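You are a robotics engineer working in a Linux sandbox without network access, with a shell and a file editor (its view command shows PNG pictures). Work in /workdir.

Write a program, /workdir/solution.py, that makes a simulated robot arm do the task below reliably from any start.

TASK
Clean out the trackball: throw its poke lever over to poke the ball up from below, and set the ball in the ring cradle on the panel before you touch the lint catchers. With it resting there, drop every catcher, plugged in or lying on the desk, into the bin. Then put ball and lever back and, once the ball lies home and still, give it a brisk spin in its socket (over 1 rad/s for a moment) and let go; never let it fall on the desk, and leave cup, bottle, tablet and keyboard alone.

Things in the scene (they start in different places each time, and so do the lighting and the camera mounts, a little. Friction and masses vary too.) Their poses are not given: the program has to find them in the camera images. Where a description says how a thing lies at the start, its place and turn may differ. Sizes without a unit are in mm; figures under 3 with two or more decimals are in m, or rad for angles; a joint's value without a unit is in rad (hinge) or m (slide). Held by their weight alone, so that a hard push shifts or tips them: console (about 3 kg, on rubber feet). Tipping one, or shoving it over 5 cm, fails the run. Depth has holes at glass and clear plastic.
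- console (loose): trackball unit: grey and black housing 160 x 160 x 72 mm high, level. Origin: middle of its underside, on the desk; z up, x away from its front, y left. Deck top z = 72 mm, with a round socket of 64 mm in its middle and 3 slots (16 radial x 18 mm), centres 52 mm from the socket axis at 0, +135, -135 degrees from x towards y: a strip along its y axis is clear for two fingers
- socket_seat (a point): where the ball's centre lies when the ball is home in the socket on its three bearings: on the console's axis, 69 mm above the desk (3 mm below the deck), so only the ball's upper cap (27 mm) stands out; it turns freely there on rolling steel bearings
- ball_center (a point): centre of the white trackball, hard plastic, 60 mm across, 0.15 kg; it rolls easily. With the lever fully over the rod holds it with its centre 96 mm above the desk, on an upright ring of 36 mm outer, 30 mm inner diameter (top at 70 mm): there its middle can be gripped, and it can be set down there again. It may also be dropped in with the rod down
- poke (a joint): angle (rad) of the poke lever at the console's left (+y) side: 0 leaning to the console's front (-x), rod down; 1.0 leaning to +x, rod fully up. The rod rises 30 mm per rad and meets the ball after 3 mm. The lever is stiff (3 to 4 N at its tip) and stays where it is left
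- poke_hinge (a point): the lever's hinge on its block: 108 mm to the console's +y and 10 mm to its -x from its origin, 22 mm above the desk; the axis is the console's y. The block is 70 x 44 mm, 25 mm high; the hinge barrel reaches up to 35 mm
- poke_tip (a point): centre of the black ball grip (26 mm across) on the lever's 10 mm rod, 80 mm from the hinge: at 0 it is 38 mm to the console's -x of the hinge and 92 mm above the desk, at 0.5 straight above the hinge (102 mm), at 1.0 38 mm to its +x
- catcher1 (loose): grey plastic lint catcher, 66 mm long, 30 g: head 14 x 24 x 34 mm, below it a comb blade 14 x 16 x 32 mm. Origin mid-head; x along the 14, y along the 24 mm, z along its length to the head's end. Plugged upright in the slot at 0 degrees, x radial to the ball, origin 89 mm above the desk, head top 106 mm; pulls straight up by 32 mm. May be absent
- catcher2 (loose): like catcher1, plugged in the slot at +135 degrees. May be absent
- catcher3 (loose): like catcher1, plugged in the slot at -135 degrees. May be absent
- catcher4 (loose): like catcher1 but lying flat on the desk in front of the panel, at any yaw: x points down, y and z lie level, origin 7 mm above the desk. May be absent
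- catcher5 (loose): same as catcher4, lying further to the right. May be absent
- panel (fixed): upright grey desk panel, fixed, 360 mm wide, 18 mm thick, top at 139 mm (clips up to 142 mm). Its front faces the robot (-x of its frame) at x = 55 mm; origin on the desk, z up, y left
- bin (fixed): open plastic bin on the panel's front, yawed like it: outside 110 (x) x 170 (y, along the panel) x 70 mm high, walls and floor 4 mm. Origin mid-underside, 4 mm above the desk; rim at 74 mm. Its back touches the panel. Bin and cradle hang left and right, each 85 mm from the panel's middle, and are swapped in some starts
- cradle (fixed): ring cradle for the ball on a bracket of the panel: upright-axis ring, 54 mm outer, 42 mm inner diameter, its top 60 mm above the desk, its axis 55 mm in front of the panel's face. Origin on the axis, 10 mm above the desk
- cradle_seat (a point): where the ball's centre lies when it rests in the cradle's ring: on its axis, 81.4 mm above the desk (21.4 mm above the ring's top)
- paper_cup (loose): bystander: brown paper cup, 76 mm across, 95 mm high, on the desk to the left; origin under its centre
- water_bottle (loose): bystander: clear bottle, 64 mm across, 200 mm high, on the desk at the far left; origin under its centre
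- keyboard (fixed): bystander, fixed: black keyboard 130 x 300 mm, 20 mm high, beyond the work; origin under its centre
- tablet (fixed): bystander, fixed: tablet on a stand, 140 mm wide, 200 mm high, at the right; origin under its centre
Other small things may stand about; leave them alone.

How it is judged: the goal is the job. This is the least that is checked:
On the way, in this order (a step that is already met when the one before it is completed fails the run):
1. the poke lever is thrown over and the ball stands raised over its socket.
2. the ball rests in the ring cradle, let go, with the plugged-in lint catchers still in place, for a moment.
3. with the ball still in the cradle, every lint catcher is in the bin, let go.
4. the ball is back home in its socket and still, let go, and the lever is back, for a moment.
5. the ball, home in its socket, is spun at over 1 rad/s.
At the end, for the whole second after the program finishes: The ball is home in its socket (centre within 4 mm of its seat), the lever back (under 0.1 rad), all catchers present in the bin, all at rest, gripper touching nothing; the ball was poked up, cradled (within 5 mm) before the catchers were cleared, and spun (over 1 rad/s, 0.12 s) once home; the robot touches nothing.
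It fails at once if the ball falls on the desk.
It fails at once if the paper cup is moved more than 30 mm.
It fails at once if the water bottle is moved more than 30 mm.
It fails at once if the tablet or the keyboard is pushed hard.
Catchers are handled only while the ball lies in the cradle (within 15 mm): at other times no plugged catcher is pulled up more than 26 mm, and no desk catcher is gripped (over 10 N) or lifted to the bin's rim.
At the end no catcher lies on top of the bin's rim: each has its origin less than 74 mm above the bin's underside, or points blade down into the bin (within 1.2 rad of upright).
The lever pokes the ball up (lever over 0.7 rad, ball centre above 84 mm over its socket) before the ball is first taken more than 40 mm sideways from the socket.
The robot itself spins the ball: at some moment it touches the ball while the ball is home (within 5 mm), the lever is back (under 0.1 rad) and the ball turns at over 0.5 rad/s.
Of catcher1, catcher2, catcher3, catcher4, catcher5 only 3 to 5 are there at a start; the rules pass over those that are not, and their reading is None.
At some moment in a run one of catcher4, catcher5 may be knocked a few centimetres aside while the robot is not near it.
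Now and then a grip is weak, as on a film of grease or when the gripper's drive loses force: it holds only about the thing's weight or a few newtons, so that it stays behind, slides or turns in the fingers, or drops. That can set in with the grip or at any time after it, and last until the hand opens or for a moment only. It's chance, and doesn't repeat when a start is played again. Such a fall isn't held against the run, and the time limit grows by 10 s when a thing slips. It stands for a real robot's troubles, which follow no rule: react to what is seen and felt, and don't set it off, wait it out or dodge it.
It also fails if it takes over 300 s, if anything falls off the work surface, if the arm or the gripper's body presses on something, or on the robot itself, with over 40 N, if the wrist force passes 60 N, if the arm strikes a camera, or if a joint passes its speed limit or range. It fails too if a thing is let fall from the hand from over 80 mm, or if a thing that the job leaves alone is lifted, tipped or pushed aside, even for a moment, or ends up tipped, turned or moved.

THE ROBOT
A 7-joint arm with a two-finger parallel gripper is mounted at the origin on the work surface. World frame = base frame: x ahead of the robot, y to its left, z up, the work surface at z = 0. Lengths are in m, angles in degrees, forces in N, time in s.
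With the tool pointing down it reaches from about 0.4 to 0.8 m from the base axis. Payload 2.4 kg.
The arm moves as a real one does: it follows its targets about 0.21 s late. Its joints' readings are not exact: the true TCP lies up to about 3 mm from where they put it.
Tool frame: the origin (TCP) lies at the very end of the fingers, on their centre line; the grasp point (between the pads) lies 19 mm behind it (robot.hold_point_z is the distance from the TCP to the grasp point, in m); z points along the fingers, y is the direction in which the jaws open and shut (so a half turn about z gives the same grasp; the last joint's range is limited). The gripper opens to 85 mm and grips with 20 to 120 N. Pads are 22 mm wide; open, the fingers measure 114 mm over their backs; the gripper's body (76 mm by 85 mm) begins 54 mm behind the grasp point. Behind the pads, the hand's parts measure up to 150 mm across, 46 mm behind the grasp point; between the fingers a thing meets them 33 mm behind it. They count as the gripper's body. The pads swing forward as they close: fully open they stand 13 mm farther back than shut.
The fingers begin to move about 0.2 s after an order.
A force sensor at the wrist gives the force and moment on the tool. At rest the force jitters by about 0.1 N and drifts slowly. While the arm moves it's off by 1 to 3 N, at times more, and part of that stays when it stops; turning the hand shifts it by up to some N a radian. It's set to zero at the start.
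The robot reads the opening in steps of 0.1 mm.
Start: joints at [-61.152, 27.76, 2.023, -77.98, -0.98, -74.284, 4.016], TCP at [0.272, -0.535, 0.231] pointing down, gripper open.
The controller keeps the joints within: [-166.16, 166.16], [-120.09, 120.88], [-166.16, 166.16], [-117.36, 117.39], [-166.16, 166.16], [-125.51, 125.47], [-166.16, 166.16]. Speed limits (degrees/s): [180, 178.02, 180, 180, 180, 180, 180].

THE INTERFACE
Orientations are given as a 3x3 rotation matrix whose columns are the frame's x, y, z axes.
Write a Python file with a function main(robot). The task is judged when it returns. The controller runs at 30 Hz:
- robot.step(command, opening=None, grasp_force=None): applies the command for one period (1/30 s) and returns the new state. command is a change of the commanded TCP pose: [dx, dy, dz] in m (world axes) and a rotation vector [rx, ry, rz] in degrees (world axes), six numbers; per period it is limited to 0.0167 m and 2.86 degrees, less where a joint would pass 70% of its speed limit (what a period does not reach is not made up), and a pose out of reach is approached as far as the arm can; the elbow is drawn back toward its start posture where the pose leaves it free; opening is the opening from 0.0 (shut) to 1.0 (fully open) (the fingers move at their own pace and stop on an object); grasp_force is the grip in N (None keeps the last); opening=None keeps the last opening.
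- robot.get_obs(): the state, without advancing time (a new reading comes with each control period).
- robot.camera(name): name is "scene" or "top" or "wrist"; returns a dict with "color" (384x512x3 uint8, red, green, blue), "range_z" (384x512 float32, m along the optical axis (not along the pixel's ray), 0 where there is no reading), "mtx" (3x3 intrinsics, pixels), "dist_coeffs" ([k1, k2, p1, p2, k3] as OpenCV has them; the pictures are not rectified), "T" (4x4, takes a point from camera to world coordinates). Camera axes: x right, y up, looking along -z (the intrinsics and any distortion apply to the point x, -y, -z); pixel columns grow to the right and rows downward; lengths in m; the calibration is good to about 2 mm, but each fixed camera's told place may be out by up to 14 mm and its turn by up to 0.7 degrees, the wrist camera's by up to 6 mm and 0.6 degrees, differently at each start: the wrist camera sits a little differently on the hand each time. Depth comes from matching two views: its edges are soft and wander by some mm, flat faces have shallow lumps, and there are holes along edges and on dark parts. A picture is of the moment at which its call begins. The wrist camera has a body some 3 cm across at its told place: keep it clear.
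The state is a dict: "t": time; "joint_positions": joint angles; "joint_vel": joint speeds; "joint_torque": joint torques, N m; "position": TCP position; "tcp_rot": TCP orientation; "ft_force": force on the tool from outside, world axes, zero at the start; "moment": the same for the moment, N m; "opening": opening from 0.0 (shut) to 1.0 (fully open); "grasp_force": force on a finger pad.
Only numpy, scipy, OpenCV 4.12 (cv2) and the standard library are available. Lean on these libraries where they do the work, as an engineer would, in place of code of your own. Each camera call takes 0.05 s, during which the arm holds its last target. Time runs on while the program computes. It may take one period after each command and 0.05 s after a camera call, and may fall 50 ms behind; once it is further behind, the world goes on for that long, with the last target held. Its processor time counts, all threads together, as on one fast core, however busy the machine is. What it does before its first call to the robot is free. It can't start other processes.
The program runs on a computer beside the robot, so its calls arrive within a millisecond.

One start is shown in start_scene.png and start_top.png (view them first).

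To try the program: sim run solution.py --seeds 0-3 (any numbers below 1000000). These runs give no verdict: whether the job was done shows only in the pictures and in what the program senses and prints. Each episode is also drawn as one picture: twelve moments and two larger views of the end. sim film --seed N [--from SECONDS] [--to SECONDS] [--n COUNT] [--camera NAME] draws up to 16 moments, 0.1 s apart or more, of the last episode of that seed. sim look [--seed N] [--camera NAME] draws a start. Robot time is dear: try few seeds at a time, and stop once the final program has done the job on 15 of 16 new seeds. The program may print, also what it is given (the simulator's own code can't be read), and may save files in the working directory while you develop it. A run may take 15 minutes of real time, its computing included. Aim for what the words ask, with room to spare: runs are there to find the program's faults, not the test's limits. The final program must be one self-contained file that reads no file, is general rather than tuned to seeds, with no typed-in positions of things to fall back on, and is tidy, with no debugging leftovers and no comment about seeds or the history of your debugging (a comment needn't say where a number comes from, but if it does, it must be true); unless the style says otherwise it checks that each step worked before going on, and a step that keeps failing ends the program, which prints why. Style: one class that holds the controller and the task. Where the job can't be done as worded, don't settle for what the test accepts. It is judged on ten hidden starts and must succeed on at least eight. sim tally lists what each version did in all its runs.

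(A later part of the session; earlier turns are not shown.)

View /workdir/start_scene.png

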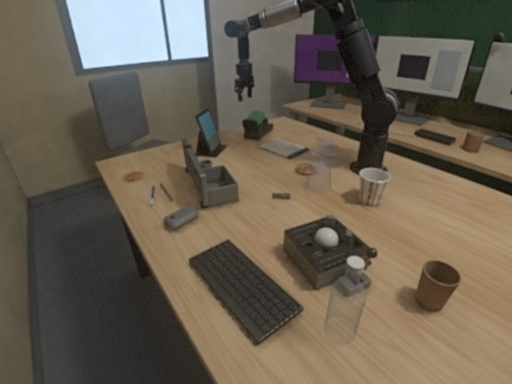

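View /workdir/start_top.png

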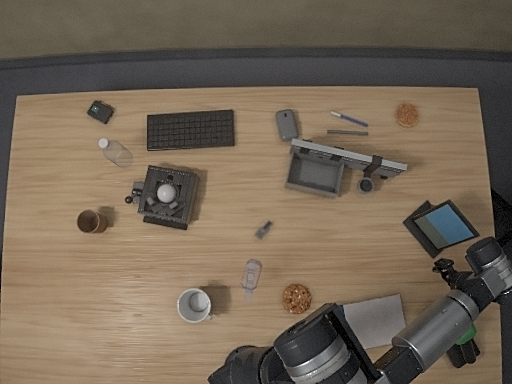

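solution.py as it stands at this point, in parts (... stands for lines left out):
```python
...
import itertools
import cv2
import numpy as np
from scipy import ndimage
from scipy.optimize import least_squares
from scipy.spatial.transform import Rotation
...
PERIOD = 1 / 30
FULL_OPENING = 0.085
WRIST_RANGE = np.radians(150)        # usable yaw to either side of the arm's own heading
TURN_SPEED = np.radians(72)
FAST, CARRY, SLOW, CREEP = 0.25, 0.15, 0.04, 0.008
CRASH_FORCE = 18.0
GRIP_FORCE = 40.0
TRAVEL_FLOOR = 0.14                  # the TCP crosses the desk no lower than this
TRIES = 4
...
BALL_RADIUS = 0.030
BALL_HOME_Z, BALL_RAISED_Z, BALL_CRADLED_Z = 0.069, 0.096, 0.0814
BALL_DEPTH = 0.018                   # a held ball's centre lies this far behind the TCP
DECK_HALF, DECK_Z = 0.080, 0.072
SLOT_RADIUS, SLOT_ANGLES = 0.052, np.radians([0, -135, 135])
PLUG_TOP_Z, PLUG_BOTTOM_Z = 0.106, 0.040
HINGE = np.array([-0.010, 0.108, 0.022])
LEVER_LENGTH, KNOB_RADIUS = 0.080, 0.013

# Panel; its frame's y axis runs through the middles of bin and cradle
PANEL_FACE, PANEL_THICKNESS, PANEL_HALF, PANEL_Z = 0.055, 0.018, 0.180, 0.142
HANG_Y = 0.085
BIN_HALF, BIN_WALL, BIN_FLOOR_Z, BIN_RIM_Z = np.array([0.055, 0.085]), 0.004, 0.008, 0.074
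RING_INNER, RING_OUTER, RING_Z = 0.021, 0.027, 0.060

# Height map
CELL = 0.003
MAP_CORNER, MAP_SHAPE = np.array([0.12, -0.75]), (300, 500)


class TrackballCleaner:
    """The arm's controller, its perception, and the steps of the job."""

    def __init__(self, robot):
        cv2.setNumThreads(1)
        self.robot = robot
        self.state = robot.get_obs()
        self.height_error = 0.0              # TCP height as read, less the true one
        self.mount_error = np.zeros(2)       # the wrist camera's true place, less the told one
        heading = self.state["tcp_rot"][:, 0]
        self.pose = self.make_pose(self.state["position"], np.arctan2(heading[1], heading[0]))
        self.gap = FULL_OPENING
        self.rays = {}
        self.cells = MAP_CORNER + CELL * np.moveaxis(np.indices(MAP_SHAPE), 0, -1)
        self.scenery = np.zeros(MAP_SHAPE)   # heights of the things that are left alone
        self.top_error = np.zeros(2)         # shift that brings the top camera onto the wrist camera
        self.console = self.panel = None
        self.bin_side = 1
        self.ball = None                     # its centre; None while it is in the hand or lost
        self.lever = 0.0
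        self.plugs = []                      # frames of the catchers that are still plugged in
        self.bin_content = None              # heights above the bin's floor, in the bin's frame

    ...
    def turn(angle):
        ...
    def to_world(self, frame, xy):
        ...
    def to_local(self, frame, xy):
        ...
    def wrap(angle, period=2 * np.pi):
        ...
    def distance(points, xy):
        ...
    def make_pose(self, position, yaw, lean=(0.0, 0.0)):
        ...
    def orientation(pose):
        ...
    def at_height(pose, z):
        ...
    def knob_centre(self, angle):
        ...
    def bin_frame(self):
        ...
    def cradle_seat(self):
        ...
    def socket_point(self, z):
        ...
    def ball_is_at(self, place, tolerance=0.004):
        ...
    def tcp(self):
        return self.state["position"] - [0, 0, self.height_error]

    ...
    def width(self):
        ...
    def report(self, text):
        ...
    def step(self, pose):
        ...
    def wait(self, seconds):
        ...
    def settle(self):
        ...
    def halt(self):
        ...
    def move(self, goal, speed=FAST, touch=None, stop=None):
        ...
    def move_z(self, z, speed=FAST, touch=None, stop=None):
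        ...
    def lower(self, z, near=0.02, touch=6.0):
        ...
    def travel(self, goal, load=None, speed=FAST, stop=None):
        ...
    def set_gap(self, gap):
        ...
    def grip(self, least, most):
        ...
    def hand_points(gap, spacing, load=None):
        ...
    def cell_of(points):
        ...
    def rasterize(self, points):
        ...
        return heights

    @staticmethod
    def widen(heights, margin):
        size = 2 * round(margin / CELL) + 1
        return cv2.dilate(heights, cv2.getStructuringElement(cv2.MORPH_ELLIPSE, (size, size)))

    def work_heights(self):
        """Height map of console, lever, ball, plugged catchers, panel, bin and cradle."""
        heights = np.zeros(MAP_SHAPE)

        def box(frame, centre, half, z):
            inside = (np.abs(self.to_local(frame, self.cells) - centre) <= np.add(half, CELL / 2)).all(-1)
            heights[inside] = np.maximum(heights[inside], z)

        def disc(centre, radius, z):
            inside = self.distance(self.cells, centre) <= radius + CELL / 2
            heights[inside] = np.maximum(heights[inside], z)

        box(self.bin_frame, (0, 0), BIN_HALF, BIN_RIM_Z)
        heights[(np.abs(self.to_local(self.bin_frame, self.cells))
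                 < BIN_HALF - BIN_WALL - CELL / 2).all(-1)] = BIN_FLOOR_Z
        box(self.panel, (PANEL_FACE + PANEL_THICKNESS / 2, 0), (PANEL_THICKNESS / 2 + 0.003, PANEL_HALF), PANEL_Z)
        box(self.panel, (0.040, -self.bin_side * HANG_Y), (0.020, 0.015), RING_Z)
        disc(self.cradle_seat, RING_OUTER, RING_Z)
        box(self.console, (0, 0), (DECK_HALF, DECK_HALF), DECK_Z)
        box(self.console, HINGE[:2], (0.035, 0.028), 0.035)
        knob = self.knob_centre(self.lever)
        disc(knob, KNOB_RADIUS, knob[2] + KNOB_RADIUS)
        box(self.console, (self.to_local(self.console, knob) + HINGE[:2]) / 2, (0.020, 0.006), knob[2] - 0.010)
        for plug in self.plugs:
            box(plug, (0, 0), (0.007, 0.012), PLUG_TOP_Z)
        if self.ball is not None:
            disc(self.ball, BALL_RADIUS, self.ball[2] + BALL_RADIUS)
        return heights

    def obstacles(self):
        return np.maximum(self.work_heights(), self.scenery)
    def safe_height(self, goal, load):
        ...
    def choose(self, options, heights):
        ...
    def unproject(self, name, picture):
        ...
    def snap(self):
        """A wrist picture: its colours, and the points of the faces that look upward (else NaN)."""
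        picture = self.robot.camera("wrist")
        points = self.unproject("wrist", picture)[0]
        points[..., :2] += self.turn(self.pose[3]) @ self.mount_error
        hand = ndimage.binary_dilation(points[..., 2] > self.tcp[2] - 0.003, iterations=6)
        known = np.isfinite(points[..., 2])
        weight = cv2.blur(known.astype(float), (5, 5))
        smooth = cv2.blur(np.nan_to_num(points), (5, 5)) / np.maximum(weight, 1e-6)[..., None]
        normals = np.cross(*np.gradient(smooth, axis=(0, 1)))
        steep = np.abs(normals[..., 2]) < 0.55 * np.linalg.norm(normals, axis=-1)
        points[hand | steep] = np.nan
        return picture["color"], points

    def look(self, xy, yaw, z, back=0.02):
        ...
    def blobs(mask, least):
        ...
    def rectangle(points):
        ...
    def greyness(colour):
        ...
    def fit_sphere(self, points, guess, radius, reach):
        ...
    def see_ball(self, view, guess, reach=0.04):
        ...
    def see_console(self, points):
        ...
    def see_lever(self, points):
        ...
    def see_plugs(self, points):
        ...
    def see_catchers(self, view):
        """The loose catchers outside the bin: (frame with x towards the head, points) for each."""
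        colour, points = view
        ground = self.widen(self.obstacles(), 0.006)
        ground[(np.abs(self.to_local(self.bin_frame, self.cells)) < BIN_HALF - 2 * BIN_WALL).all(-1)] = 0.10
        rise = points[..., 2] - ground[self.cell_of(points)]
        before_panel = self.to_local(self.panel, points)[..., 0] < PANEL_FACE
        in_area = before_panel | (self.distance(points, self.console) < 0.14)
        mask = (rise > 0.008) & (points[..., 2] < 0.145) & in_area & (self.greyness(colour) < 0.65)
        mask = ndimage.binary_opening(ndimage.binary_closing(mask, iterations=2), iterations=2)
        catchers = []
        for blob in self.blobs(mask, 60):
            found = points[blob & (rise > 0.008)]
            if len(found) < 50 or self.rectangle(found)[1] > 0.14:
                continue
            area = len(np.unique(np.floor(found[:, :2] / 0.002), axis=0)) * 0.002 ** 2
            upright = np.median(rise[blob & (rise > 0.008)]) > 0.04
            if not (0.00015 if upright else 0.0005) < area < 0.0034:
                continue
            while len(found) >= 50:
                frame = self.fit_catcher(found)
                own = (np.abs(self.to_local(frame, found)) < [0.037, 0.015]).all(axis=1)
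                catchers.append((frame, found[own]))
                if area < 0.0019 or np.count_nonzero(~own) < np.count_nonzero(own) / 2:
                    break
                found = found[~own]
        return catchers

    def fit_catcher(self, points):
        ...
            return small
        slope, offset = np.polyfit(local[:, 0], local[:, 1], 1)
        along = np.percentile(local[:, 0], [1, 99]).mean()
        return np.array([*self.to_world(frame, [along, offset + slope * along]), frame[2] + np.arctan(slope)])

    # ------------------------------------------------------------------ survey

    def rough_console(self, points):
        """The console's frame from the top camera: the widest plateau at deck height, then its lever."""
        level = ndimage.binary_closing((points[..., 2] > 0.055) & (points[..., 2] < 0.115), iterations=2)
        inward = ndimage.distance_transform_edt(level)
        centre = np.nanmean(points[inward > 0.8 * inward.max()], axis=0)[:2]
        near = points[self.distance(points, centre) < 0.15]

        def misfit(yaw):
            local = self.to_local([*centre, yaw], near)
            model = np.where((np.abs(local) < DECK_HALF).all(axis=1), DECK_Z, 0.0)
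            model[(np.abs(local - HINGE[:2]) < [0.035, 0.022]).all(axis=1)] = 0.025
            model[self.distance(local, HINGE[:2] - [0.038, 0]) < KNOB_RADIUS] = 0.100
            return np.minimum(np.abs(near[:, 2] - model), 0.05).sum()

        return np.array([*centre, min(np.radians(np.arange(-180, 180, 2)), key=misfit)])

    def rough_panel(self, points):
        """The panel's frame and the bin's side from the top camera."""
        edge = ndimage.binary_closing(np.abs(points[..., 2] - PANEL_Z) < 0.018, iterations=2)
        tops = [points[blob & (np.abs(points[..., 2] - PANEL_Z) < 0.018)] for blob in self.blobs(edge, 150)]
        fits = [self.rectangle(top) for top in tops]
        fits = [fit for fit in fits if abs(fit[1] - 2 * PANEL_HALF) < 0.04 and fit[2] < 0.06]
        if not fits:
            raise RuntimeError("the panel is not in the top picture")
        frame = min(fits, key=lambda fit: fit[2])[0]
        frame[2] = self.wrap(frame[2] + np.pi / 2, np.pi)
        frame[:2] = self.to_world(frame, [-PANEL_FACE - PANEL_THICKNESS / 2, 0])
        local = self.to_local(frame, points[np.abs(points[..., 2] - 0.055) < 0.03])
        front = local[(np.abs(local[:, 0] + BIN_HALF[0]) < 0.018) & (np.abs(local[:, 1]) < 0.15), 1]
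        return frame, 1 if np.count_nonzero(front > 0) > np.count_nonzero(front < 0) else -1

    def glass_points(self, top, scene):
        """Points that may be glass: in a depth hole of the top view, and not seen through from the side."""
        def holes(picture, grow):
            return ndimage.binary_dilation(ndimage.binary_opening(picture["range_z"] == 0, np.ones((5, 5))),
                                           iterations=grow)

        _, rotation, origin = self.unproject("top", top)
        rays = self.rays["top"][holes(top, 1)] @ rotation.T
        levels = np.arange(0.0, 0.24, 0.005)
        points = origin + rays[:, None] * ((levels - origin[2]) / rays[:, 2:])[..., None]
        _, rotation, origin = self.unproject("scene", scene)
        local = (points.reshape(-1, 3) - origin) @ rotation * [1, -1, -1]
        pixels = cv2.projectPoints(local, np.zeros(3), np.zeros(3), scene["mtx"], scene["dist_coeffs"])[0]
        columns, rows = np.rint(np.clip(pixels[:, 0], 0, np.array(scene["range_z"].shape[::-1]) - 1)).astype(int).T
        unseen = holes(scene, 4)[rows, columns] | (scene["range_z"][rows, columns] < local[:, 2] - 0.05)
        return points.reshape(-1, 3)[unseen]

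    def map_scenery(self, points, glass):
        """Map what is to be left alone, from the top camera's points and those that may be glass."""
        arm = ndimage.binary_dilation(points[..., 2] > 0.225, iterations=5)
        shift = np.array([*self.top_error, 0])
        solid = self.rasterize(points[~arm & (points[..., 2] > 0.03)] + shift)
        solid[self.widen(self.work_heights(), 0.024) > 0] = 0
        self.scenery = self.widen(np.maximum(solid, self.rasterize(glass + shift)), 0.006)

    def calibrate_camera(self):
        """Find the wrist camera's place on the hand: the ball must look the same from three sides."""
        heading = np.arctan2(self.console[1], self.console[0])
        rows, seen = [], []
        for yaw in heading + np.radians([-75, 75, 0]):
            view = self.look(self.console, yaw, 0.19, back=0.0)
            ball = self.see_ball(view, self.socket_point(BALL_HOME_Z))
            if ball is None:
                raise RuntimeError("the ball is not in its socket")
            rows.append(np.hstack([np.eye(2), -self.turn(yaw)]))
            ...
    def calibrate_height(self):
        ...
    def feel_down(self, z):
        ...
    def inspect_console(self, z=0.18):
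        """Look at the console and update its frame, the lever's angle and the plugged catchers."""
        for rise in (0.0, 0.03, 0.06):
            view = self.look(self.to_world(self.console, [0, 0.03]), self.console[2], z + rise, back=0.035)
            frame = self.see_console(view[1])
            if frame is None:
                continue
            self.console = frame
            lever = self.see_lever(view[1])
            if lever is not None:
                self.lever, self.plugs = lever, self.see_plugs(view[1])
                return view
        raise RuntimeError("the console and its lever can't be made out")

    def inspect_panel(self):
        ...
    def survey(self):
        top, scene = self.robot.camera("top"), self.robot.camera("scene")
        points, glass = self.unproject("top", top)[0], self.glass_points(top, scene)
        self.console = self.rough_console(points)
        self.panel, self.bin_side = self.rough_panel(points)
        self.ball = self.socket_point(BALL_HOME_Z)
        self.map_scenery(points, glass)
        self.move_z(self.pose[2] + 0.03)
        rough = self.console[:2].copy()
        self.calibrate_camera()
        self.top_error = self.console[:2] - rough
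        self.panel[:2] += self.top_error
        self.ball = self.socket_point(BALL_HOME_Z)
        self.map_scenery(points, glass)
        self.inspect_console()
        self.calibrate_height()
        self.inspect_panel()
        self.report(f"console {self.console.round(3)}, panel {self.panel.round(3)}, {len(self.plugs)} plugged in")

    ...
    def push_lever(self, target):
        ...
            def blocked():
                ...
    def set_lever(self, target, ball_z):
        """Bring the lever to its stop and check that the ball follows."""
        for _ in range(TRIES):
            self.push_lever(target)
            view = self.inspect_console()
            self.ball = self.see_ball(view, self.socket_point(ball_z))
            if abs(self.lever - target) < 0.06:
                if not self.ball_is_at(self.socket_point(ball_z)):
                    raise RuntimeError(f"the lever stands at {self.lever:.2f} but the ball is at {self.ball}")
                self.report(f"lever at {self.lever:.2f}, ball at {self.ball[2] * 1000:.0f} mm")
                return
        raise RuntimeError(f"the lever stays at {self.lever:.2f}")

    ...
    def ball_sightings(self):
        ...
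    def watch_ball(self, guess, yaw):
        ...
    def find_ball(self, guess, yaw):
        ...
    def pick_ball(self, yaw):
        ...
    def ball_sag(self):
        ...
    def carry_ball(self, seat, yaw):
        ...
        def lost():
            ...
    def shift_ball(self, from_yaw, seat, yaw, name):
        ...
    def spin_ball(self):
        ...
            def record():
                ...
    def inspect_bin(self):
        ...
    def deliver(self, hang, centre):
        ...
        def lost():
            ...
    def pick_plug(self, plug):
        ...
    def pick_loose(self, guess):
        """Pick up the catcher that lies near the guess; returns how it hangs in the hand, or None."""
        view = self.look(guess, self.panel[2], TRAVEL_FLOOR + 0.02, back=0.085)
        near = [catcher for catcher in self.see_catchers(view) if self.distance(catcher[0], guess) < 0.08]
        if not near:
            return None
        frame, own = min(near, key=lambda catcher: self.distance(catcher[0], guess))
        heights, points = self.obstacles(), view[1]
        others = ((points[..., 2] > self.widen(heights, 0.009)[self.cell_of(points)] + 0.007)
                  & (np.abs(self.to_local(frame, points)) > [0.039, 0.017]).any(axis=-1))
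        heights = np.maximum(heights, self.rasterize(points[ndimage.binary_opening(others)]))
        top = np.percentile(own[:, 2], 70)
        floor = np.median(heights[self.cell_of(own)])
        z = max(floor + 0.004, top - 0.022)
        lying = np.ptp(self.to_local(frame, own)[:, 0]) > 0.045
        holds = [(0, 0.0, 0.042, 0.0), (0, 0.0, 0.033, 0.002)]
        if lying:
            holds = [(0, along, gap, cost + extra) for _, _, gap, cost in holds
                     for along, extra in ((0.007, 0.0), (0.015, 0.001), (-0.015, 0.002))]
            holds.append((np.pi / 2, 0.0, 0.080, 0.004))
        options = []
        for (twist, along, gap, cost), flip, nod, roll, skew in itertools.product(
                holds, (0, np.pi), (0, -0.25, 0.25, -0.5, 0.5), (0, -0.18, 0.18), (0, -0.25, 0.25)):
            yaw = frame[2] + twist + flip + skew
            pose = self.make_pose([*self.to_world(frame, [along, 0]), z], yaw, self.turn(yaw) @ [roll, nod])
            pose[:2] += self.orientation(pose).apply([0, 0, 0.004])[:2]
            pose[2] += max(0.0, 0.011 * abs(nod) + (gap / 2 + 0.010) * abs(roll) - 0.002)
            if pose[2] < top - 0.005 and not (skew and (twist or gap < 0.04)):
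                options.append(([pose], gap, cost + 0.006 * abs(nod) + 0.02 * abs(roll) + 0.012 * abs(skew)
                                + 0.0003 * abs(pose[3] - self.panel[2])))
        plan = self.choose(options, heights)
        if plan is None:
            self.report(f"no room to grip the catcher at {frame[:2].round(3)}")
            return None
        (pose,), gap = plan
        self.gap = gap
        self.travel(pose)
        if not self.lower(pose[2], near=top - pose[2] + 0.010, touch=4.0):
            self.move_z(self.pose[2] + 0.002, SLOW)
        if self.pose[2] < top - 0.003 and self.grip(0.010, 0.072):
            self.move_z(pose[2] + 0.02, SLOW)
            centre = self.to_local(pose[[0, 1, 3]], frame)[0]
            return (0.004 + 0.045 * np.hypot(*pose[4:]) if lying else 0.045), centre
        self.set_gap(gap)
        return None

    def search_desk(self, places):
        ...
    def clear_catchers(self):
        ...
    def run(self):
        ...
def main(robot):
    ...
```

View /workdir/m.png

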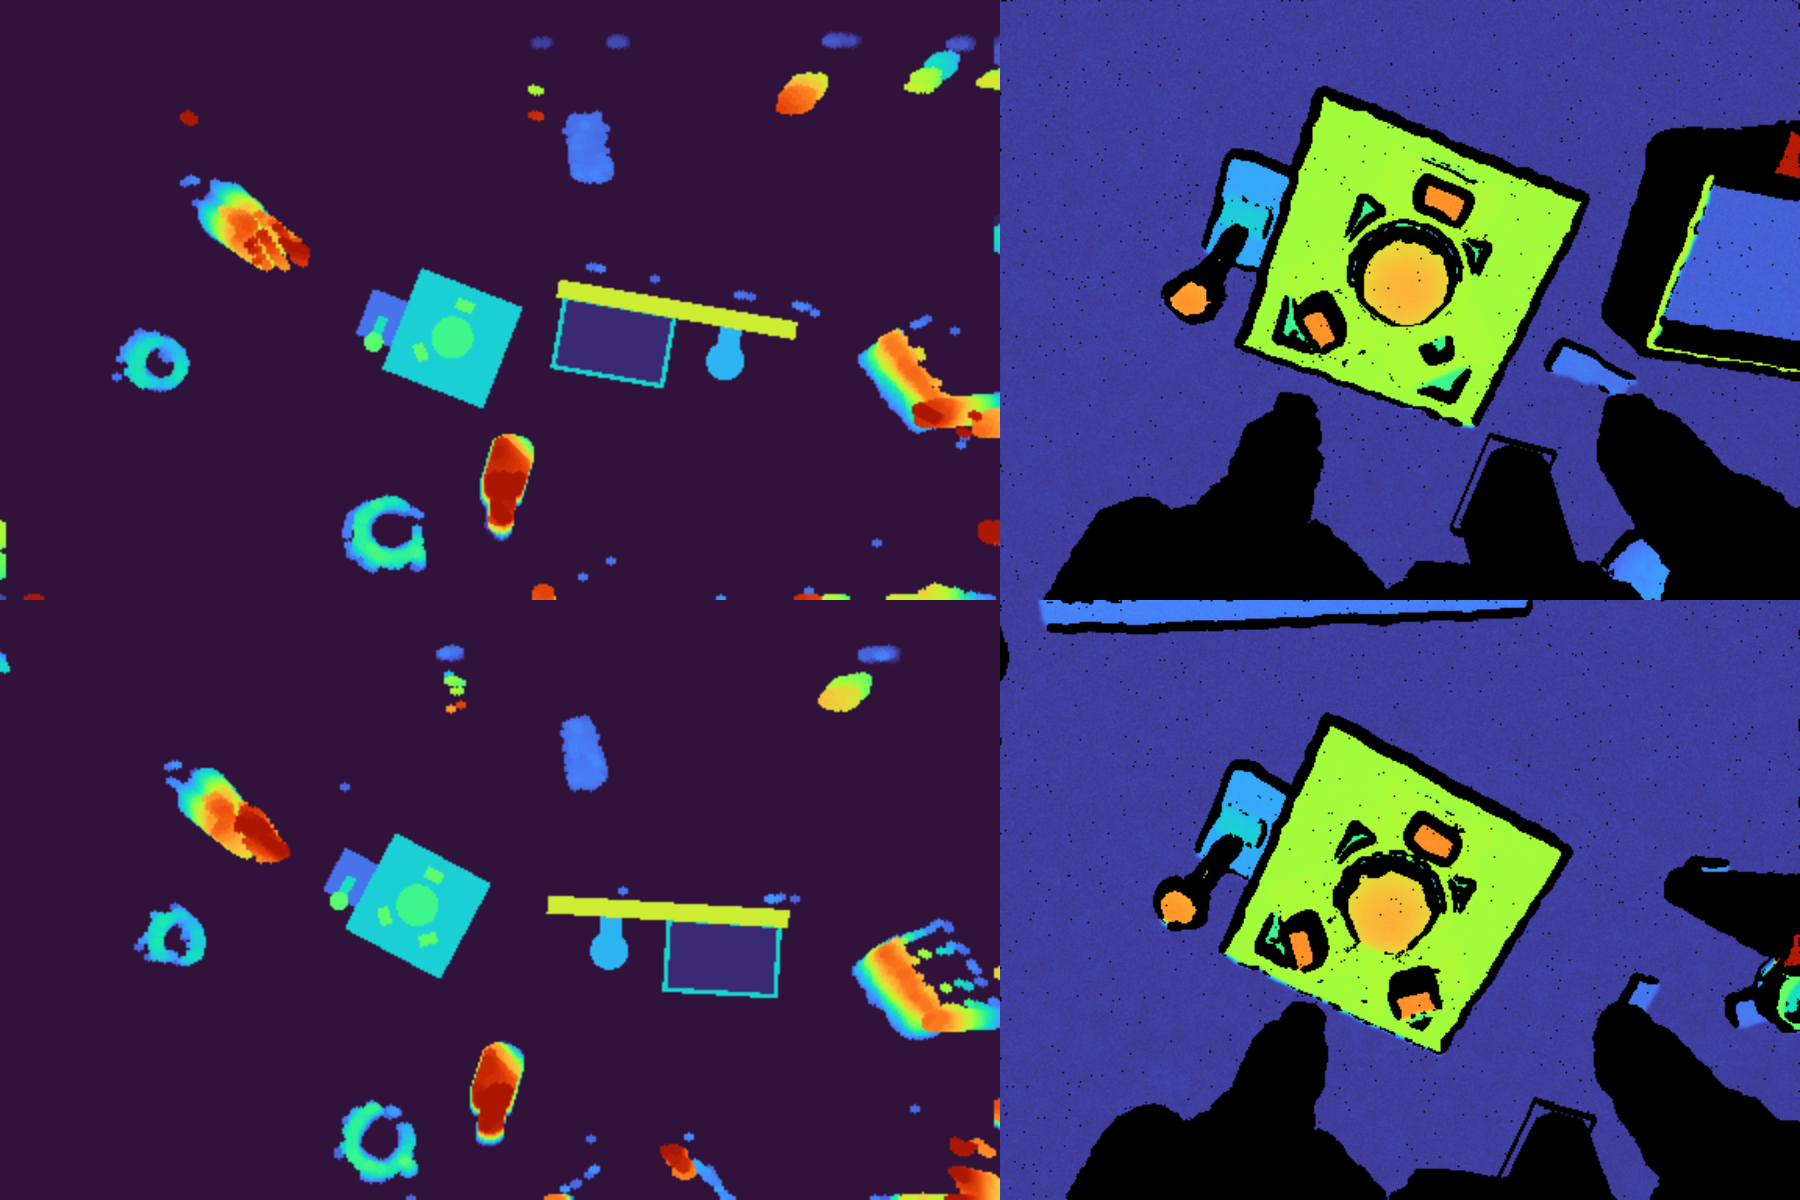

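```bash
cd /workdir; cat > ed.py <<'E'
def edit(*pairs,f='solution.py'):
    s=open(f).read()
    for a,b in zip(pairs[::2],pairs[1::2]):
        assert s.count(a)==1,(s.count(a),a)
        s=s.replace(a,b)
    open(f,'w').write(s)
def meth(name,new,f='solution.py'):
    import re
    s=open(f).read()
    m=re.search(r'    def '+name+r'\(.*?\n(?=\n    (def |@|# ---)|\n\ndef main)',s,re.S); assert m,name
    open(f,'w').write(s[:m.start()]+new.lstrip('\n')+s[m.end():])
E
cat > e1.py <<'E'
from ed import *
meth('rough_console','''
    def rough_console(self, points):
        """The console's frame from the top camera: the widest plateau at deck height, then its lever."""
        level = ndimage.binary_closing((points[..., 2] > 0.055) & (points[..., 2] < 0.115), iterations=2)
        inward = ndimage.distance_transform_edt(ndimage.binary_fill_holes(level))
        centre = np.nanmean(points[inward > 0.8 * inward.max()], axis=0)[:2]
        near = points[self.distance(points, centre) < 0.16]

        def misfit(frame):
            local = self.to_local(frame, near)
            model = np.where((np.abs(local) < DECK_HALF).all(axis=1), DECK_Z, 0.0)
            model[(np.abs(local - HINGE[:2]) < [0.035, 0.022]).all(axis=1)] = 0.025
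            model[self.distance(local, HINGE[:2] - [0.038, 0]) < KNOB_RADIUS] = 0.100
            return np.minimum(np.abs(near[:, 2] - model), 0.05).sum()

        frame = np.array([*centre, 0.0])
        for pitch in (0.006, 0.003, 0.001):
            frame = min((np.array([*frame[:2], yaw]) for yaw in np.radians(np.arange(-180, 180, 2))), key=misfit)
            frame = min((frame + [x, y, 0] for x, y in itertools.product(pitch * np.arange(-3, 4), repeat=2)),
                        key=misfit)
        return frame
''')
meth('glass_points','''
    def glass_points(self, top, scene):
        """Points on the clear things, which show as holes in the depth pictures.

        The bottle stands under its cap. Other glass may be wherever neither camera sees through.
        """
        def holes(picture):
            return ndimage.binary_opening(picture["range_z"] == 0, np.ones((5, 5)))

        solid, rotation, origin = self.unproject("top", top)
        unknown, found = np.zeros(solid.shape[:2], bool), []
        for blob in self.blobs(holes(top), 100):
            cap = solid[ndimage.binary_dilation(blob, iterations=14) & (np.abs(solid[..., 2] - BOTTLE_Z) < 0.02)]
            if len(cap) > 25 and self.rectangle(cap)[1] < 2 * BOTTLE_RADIUS:
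                disc = self.cells[self.distance(self.cells, np.median(cap, axis=0)) < BOTTLE_RADIUS]
                found.append(np.c_[disc, np.full(len(disc), BOTTLE_Z)])
            else:
                unknown |= ndimage.binary_dilation(blob)
        if unknown.any():
            rays = self.rays["top"][unknown] @ rotation.T
            levels = np.arange(0.0, GLASS_Z, 0.005)
            points = (origin + rays[:, None] * ((levels - origin[2]) / rays[:, 2:])[..., None]).reshape(-1, 3)
            _, rotation, origin = self.unproject("scene", scene)
            local = (points - origin) @ rotation * [1, -1, -1]
            pixels = cv2.projectPoints(local, np.zeros(3), np.zeros(3), scene["mtx"], scene["dist_coeffs"])[0]
            pixel = tuple(np.rint(np.clip(pixels[:, 0, ::-1], 0, np.subtract(unknown.shape, 1))).astype(int).T)
            clear = ndimage.binary_dilation(holes(scene), iterations=4)[pixel]
            found.append(points[clear | (scene["range_z"][pixel] < local[:, 2] - 0.05)])
        return np.vstack([np.zeros((0, 3)), *found])
''')
edit('''# Height map
''','''# Clear things
BOTTLE_RADIUS, BOTTLE_Z = 0.032, 0.200
GLASS_Z = 0.24                       # other glass is taken to be no taller than this

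# Height map
''',
'''points[~arm & (points[..., 2] > 0.03)] + shift''','''points[ndimage.binary_opening(~arm & (points[..., 2] > 0.03))] + shift''',
'''    def work_heights(self):''','''    def work_heights(self, overhangs=True):''',
'''        box(self.panel, (0.040, -self.bin_side * HANG_Y), (0.020, 0.015), RING_Z)
        disc(self.cradle_seat, RING_OUTER, RING_Z)
''','',
'''        knob = self.knob_centre(self.lever)
''','''        for plug in self.plugs:
            box(plug, (0, 0), (0.007, 0.012), PLUG_TOP_Z)
        if not overhangs:
            return heights
        box(self.panel, (0.040, -self.bin_side * HANG_Y), (0.020, 0.015), RING_Z)
        disc(self.cradle_seat, RING_OUTER, RING_Z)
        knob = self.knob_centre(self.lever)
''',
'''knob[2] - 0.010)
        for plug in self.plugs:
            box(plug, (0, 0), (0.007, 0.012), PLUG_TOP_Z)
''','''knob[2] - 0.010)
''',
'''        ground = self.widen(self.obstacles(), 0.006)
        ground[(np.abs(self.to_local(self.bin_frame, self.cells)) < BIN_HALF - 2 * BIN_WALL).all(-1)] = 0.10
        rise = points[..., 2] - ground[self.cell_of(points)]
        before_panel = self.to_local(self.panel, points)[..., 0] < PANEL_FACE
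        in_area = before_panel | (self.distance(points, self.console) < 0.14)
''','''        cell = self.cell_of(points)
        rise = points[..., 2] - np.where(points[..., 2] < 0.028,
                                         self.widen(self.work_heights(overhangs=False), 0.003)[cell],
                                         self.widen(self.work_heights(), 0.006)[cell])
        clutter = cv2.morphologyEx((self.scenery > 0).astype(np.uint8), cv2.MORPH_CLOSE, np.ones((21, 21)))
        binned = (np.abs(self.to_local(self.bin_frame, points)) < BIN_HALF).all(axis=-1) & (points[..., 2] < 0.082)
        in_area = ((self.to_local(self.panel, points)[..., 0] < PANEL_FACE) | (self.distance(points, self.console) < 0.2))
        in_area &= (self.distance(points, (0, 0)) > 0.3) & (clutter[cell] == 0) & ~binned
''',
'''            upright = np.median(rise[blob & (rise > 0.008)]) > 0.04
            if not (0.00015 if upright else 0.0005) < area < 0.0034:
''','''            height = np.median(rise[blob & (rise > 0.008)])
            if height < 0.011 or not (0.00015 if height > 0.04 else 0.00045) < area < 0.0034:
''',
'''            self.console = frame
''','''            self.console[2] = frame[2]
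            if self.distance(frame, self.console) > 0.003:
                self.console = frame
''',
'''                self.report(f"lever at {''','''                self.console[:2] = self.ball[:2]
                self.report(f"lever at {''',
'''        floor = np.median(heights[self.cell_of(own)])
''','''        floor = np.median(self.work_heights(overhangs=False)[self.cell_of(own)])
''')
E
python3 e1.py; OMP_NUM_THREADS=1 python3 off.py
cat > dev_tail.py <<'E'

import pickle, traceback
class Rec:
    def __init__(s, r): s.r=r; s.log=[]; s.pics=[]
    def get_obs(s): return s.r.get_obs()
    def step(s,c,**k):
        o=s.r.step(c,**k); s.log.append([o['t'],*o['position'],*o['ft_force'],o['opening'],o['grasp_force'],*s.t.pose,k['opening'],s.t.height_error,*o['joint_positions']]); return o
    def camera(s,n):
        c=s.r.camera(n); t=s.t
        import copy
        s.pics.append((n,t.state,dict(c,range_z=c['range_z'].astype(np.float32)),{k:copy.deepcopy(getattr(t,k)) for k in ('pose','height_error','mount_error','top_error','console','panel','bin_side','ball','lever','plugs')})); return c
def main(robot):
    r=Rec(robot); t=TrackballCleaner(r); r.t=t
    ch=t.choose
    def choose(o,h):
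        b=ch(o,h); t.report('   plan '+(str((b[0][0].round(3).tolist(),b[1])) if b else 'None')); return b
    t.choose=choose
    try:
        t.run()
        if 'extra' in globals(): extra(t)
    except RuntimeError as e: t.report(f'stopped: {e}')
    except Exception: print(traceback.format_exc())
    name='d/r%d.pkl'%(abs(int(r.pics[0][2]['T'][:3,3]@[1e5,1e6,1e7]))%100000)
    print(name,'height_error',round(t.height_error,4),'mount',t.mount_error.round(4),'top',t.top_error.round(4))
    pickle.dump(dict(log=np.array(r.log),pics=r.pics,scenery=t.scenery),open(name,'wb'))
E
cat > go.sh <<'E'
cat solution.py dev_tail.py $2 > dev.py; sim run dev.py --seeds $1
E
df -h . | tail -1
```

View /workdir/m.png

```text
[ 0.519   0.0715 -0.384 ] [ 0.4924 -0.254  -0.1798] 1 0.359834868
[0.5111 0.0685 0.0691] 0.03518975400000002 0.028222351000000034
[0.5133 0.0693 0.069 ] 0.018597156999999975 0.028439811000000037
[0.5131 0.071  0.0689] 0.016451506000000005 0.028368731000000036
[ 0.5121  0.0699 -0.0012  0.0009] [0.0004]
[ 0.512   0.0707 -0.3749] [0.5119 0.0698 0.0691] 0.028211404589751077 2
[ 0.5115  0.0703 -0.3788] [0.5122 0.0701 0.069 ] 0.020289741578375264 2
[ 0.5116  0.0698 -0.3759] [0.5123 0.0698 0.0689] 0.01425236033050109 2
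[ 0.511   0.0699 -0.373 ] [0.5122 0.0701 0.0689] 0.032458817492821535 2
panel [ 0.4902 -0.2551 -0.1763] [ 0.4753 -0.3387  0.0814]
panel [ 0.4912 -0.2558 -0.1771] [ 0.4762 -0.3394  0.0814]
1 [(array([ 0.4203, -0.0745,  1.1042]), 688)] 0.13
2 [(array([ 0.4204, -0.0757,  1.1025]), 938)] 0.13
3 [(array([ 0.4123, -0.0894,  1.0507]), 421)] 0.13
4 [(array([ 0.4208, -0.0743,  1.1105]), 916)] 0.13
5 [(array([ 0.421 , -0.0737,  1.1122]), 1162)] 0.13
6 [(array([ 0.4212, -0.0734,  1.1245]), 678)] 0.13
7 [] 0.09
8 [] 0.08
[array([0.5118, 0.0727, 0.0673])]
0.023903999000000287
[ 0.5686  0.1209 -0.4887] [ 0.4909 -0.2536 -0.0556] -1 0.3399518709999998
[0.5606 0.1268 0.0689] 0.03143904200000014 0.028298880999999998
[0.5561 0.1224 0.0692] 0.014274154999999844 0.027142881000000063
[0.5607 0.1179 0.069 ] 0.015213505999999821 0.02823872999999999
[0.5606 0.1224 0.0045 0.0001] [0.0001]
[ 0.5603  0.1241 -0.4796] [0.5606 0.1222 0.0689] 0.03012520612749886 3
[ 0.5592  0.1223 -0.4853] [0.5605 0.1225 0.0692] 0.014145925998780451 3
[ 0.5609  0.1218 -0.4804] [0.5605 0.1225 0.069 ] 0.002657368822036432 3
[ 0.5594  0.1218 -0.4899] [0.5608 0.1223 0.069 ] 0.0039408774058316 3
panel [ 0.4871 -0.2496 -0.0592] [ 0.4922 -0.1648  0.0814]
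panel [ 0.4872 -0.2499 -0.0598] [ 0.4923 -0.1651  0.0814]
1 [(array([ 0.4491, -0.0668,  2.8191]), 732), (array([ 0.4606, -0.1791,  2.0617]), 469)] 0.19
2 [(array([ 0.448 , -0.0668,  2.8103]), 793)] 0.13
3 [(array([ 0.4491, -0.0664,  2.8228]), 973), (array([ 0.461 , -0.1806,  2.1424]), 512)] 0.18
4 [(array([ 0.4483, -0.0669,  2.8153]), 879), (array([ 0.4612, -0.1768,  1.9783]), 599)] 0.18
5 [(array([ 0.4347, -0.0555,  3.1207]), 497)] 0.14
6 [] 0.09
7 [] 0.09
8 [] 0.09
[array([0.5611, 0.1285, 0.0655])]
0.0277582599999997
/dev/vda        252G  2.0G   80G   3% /
```

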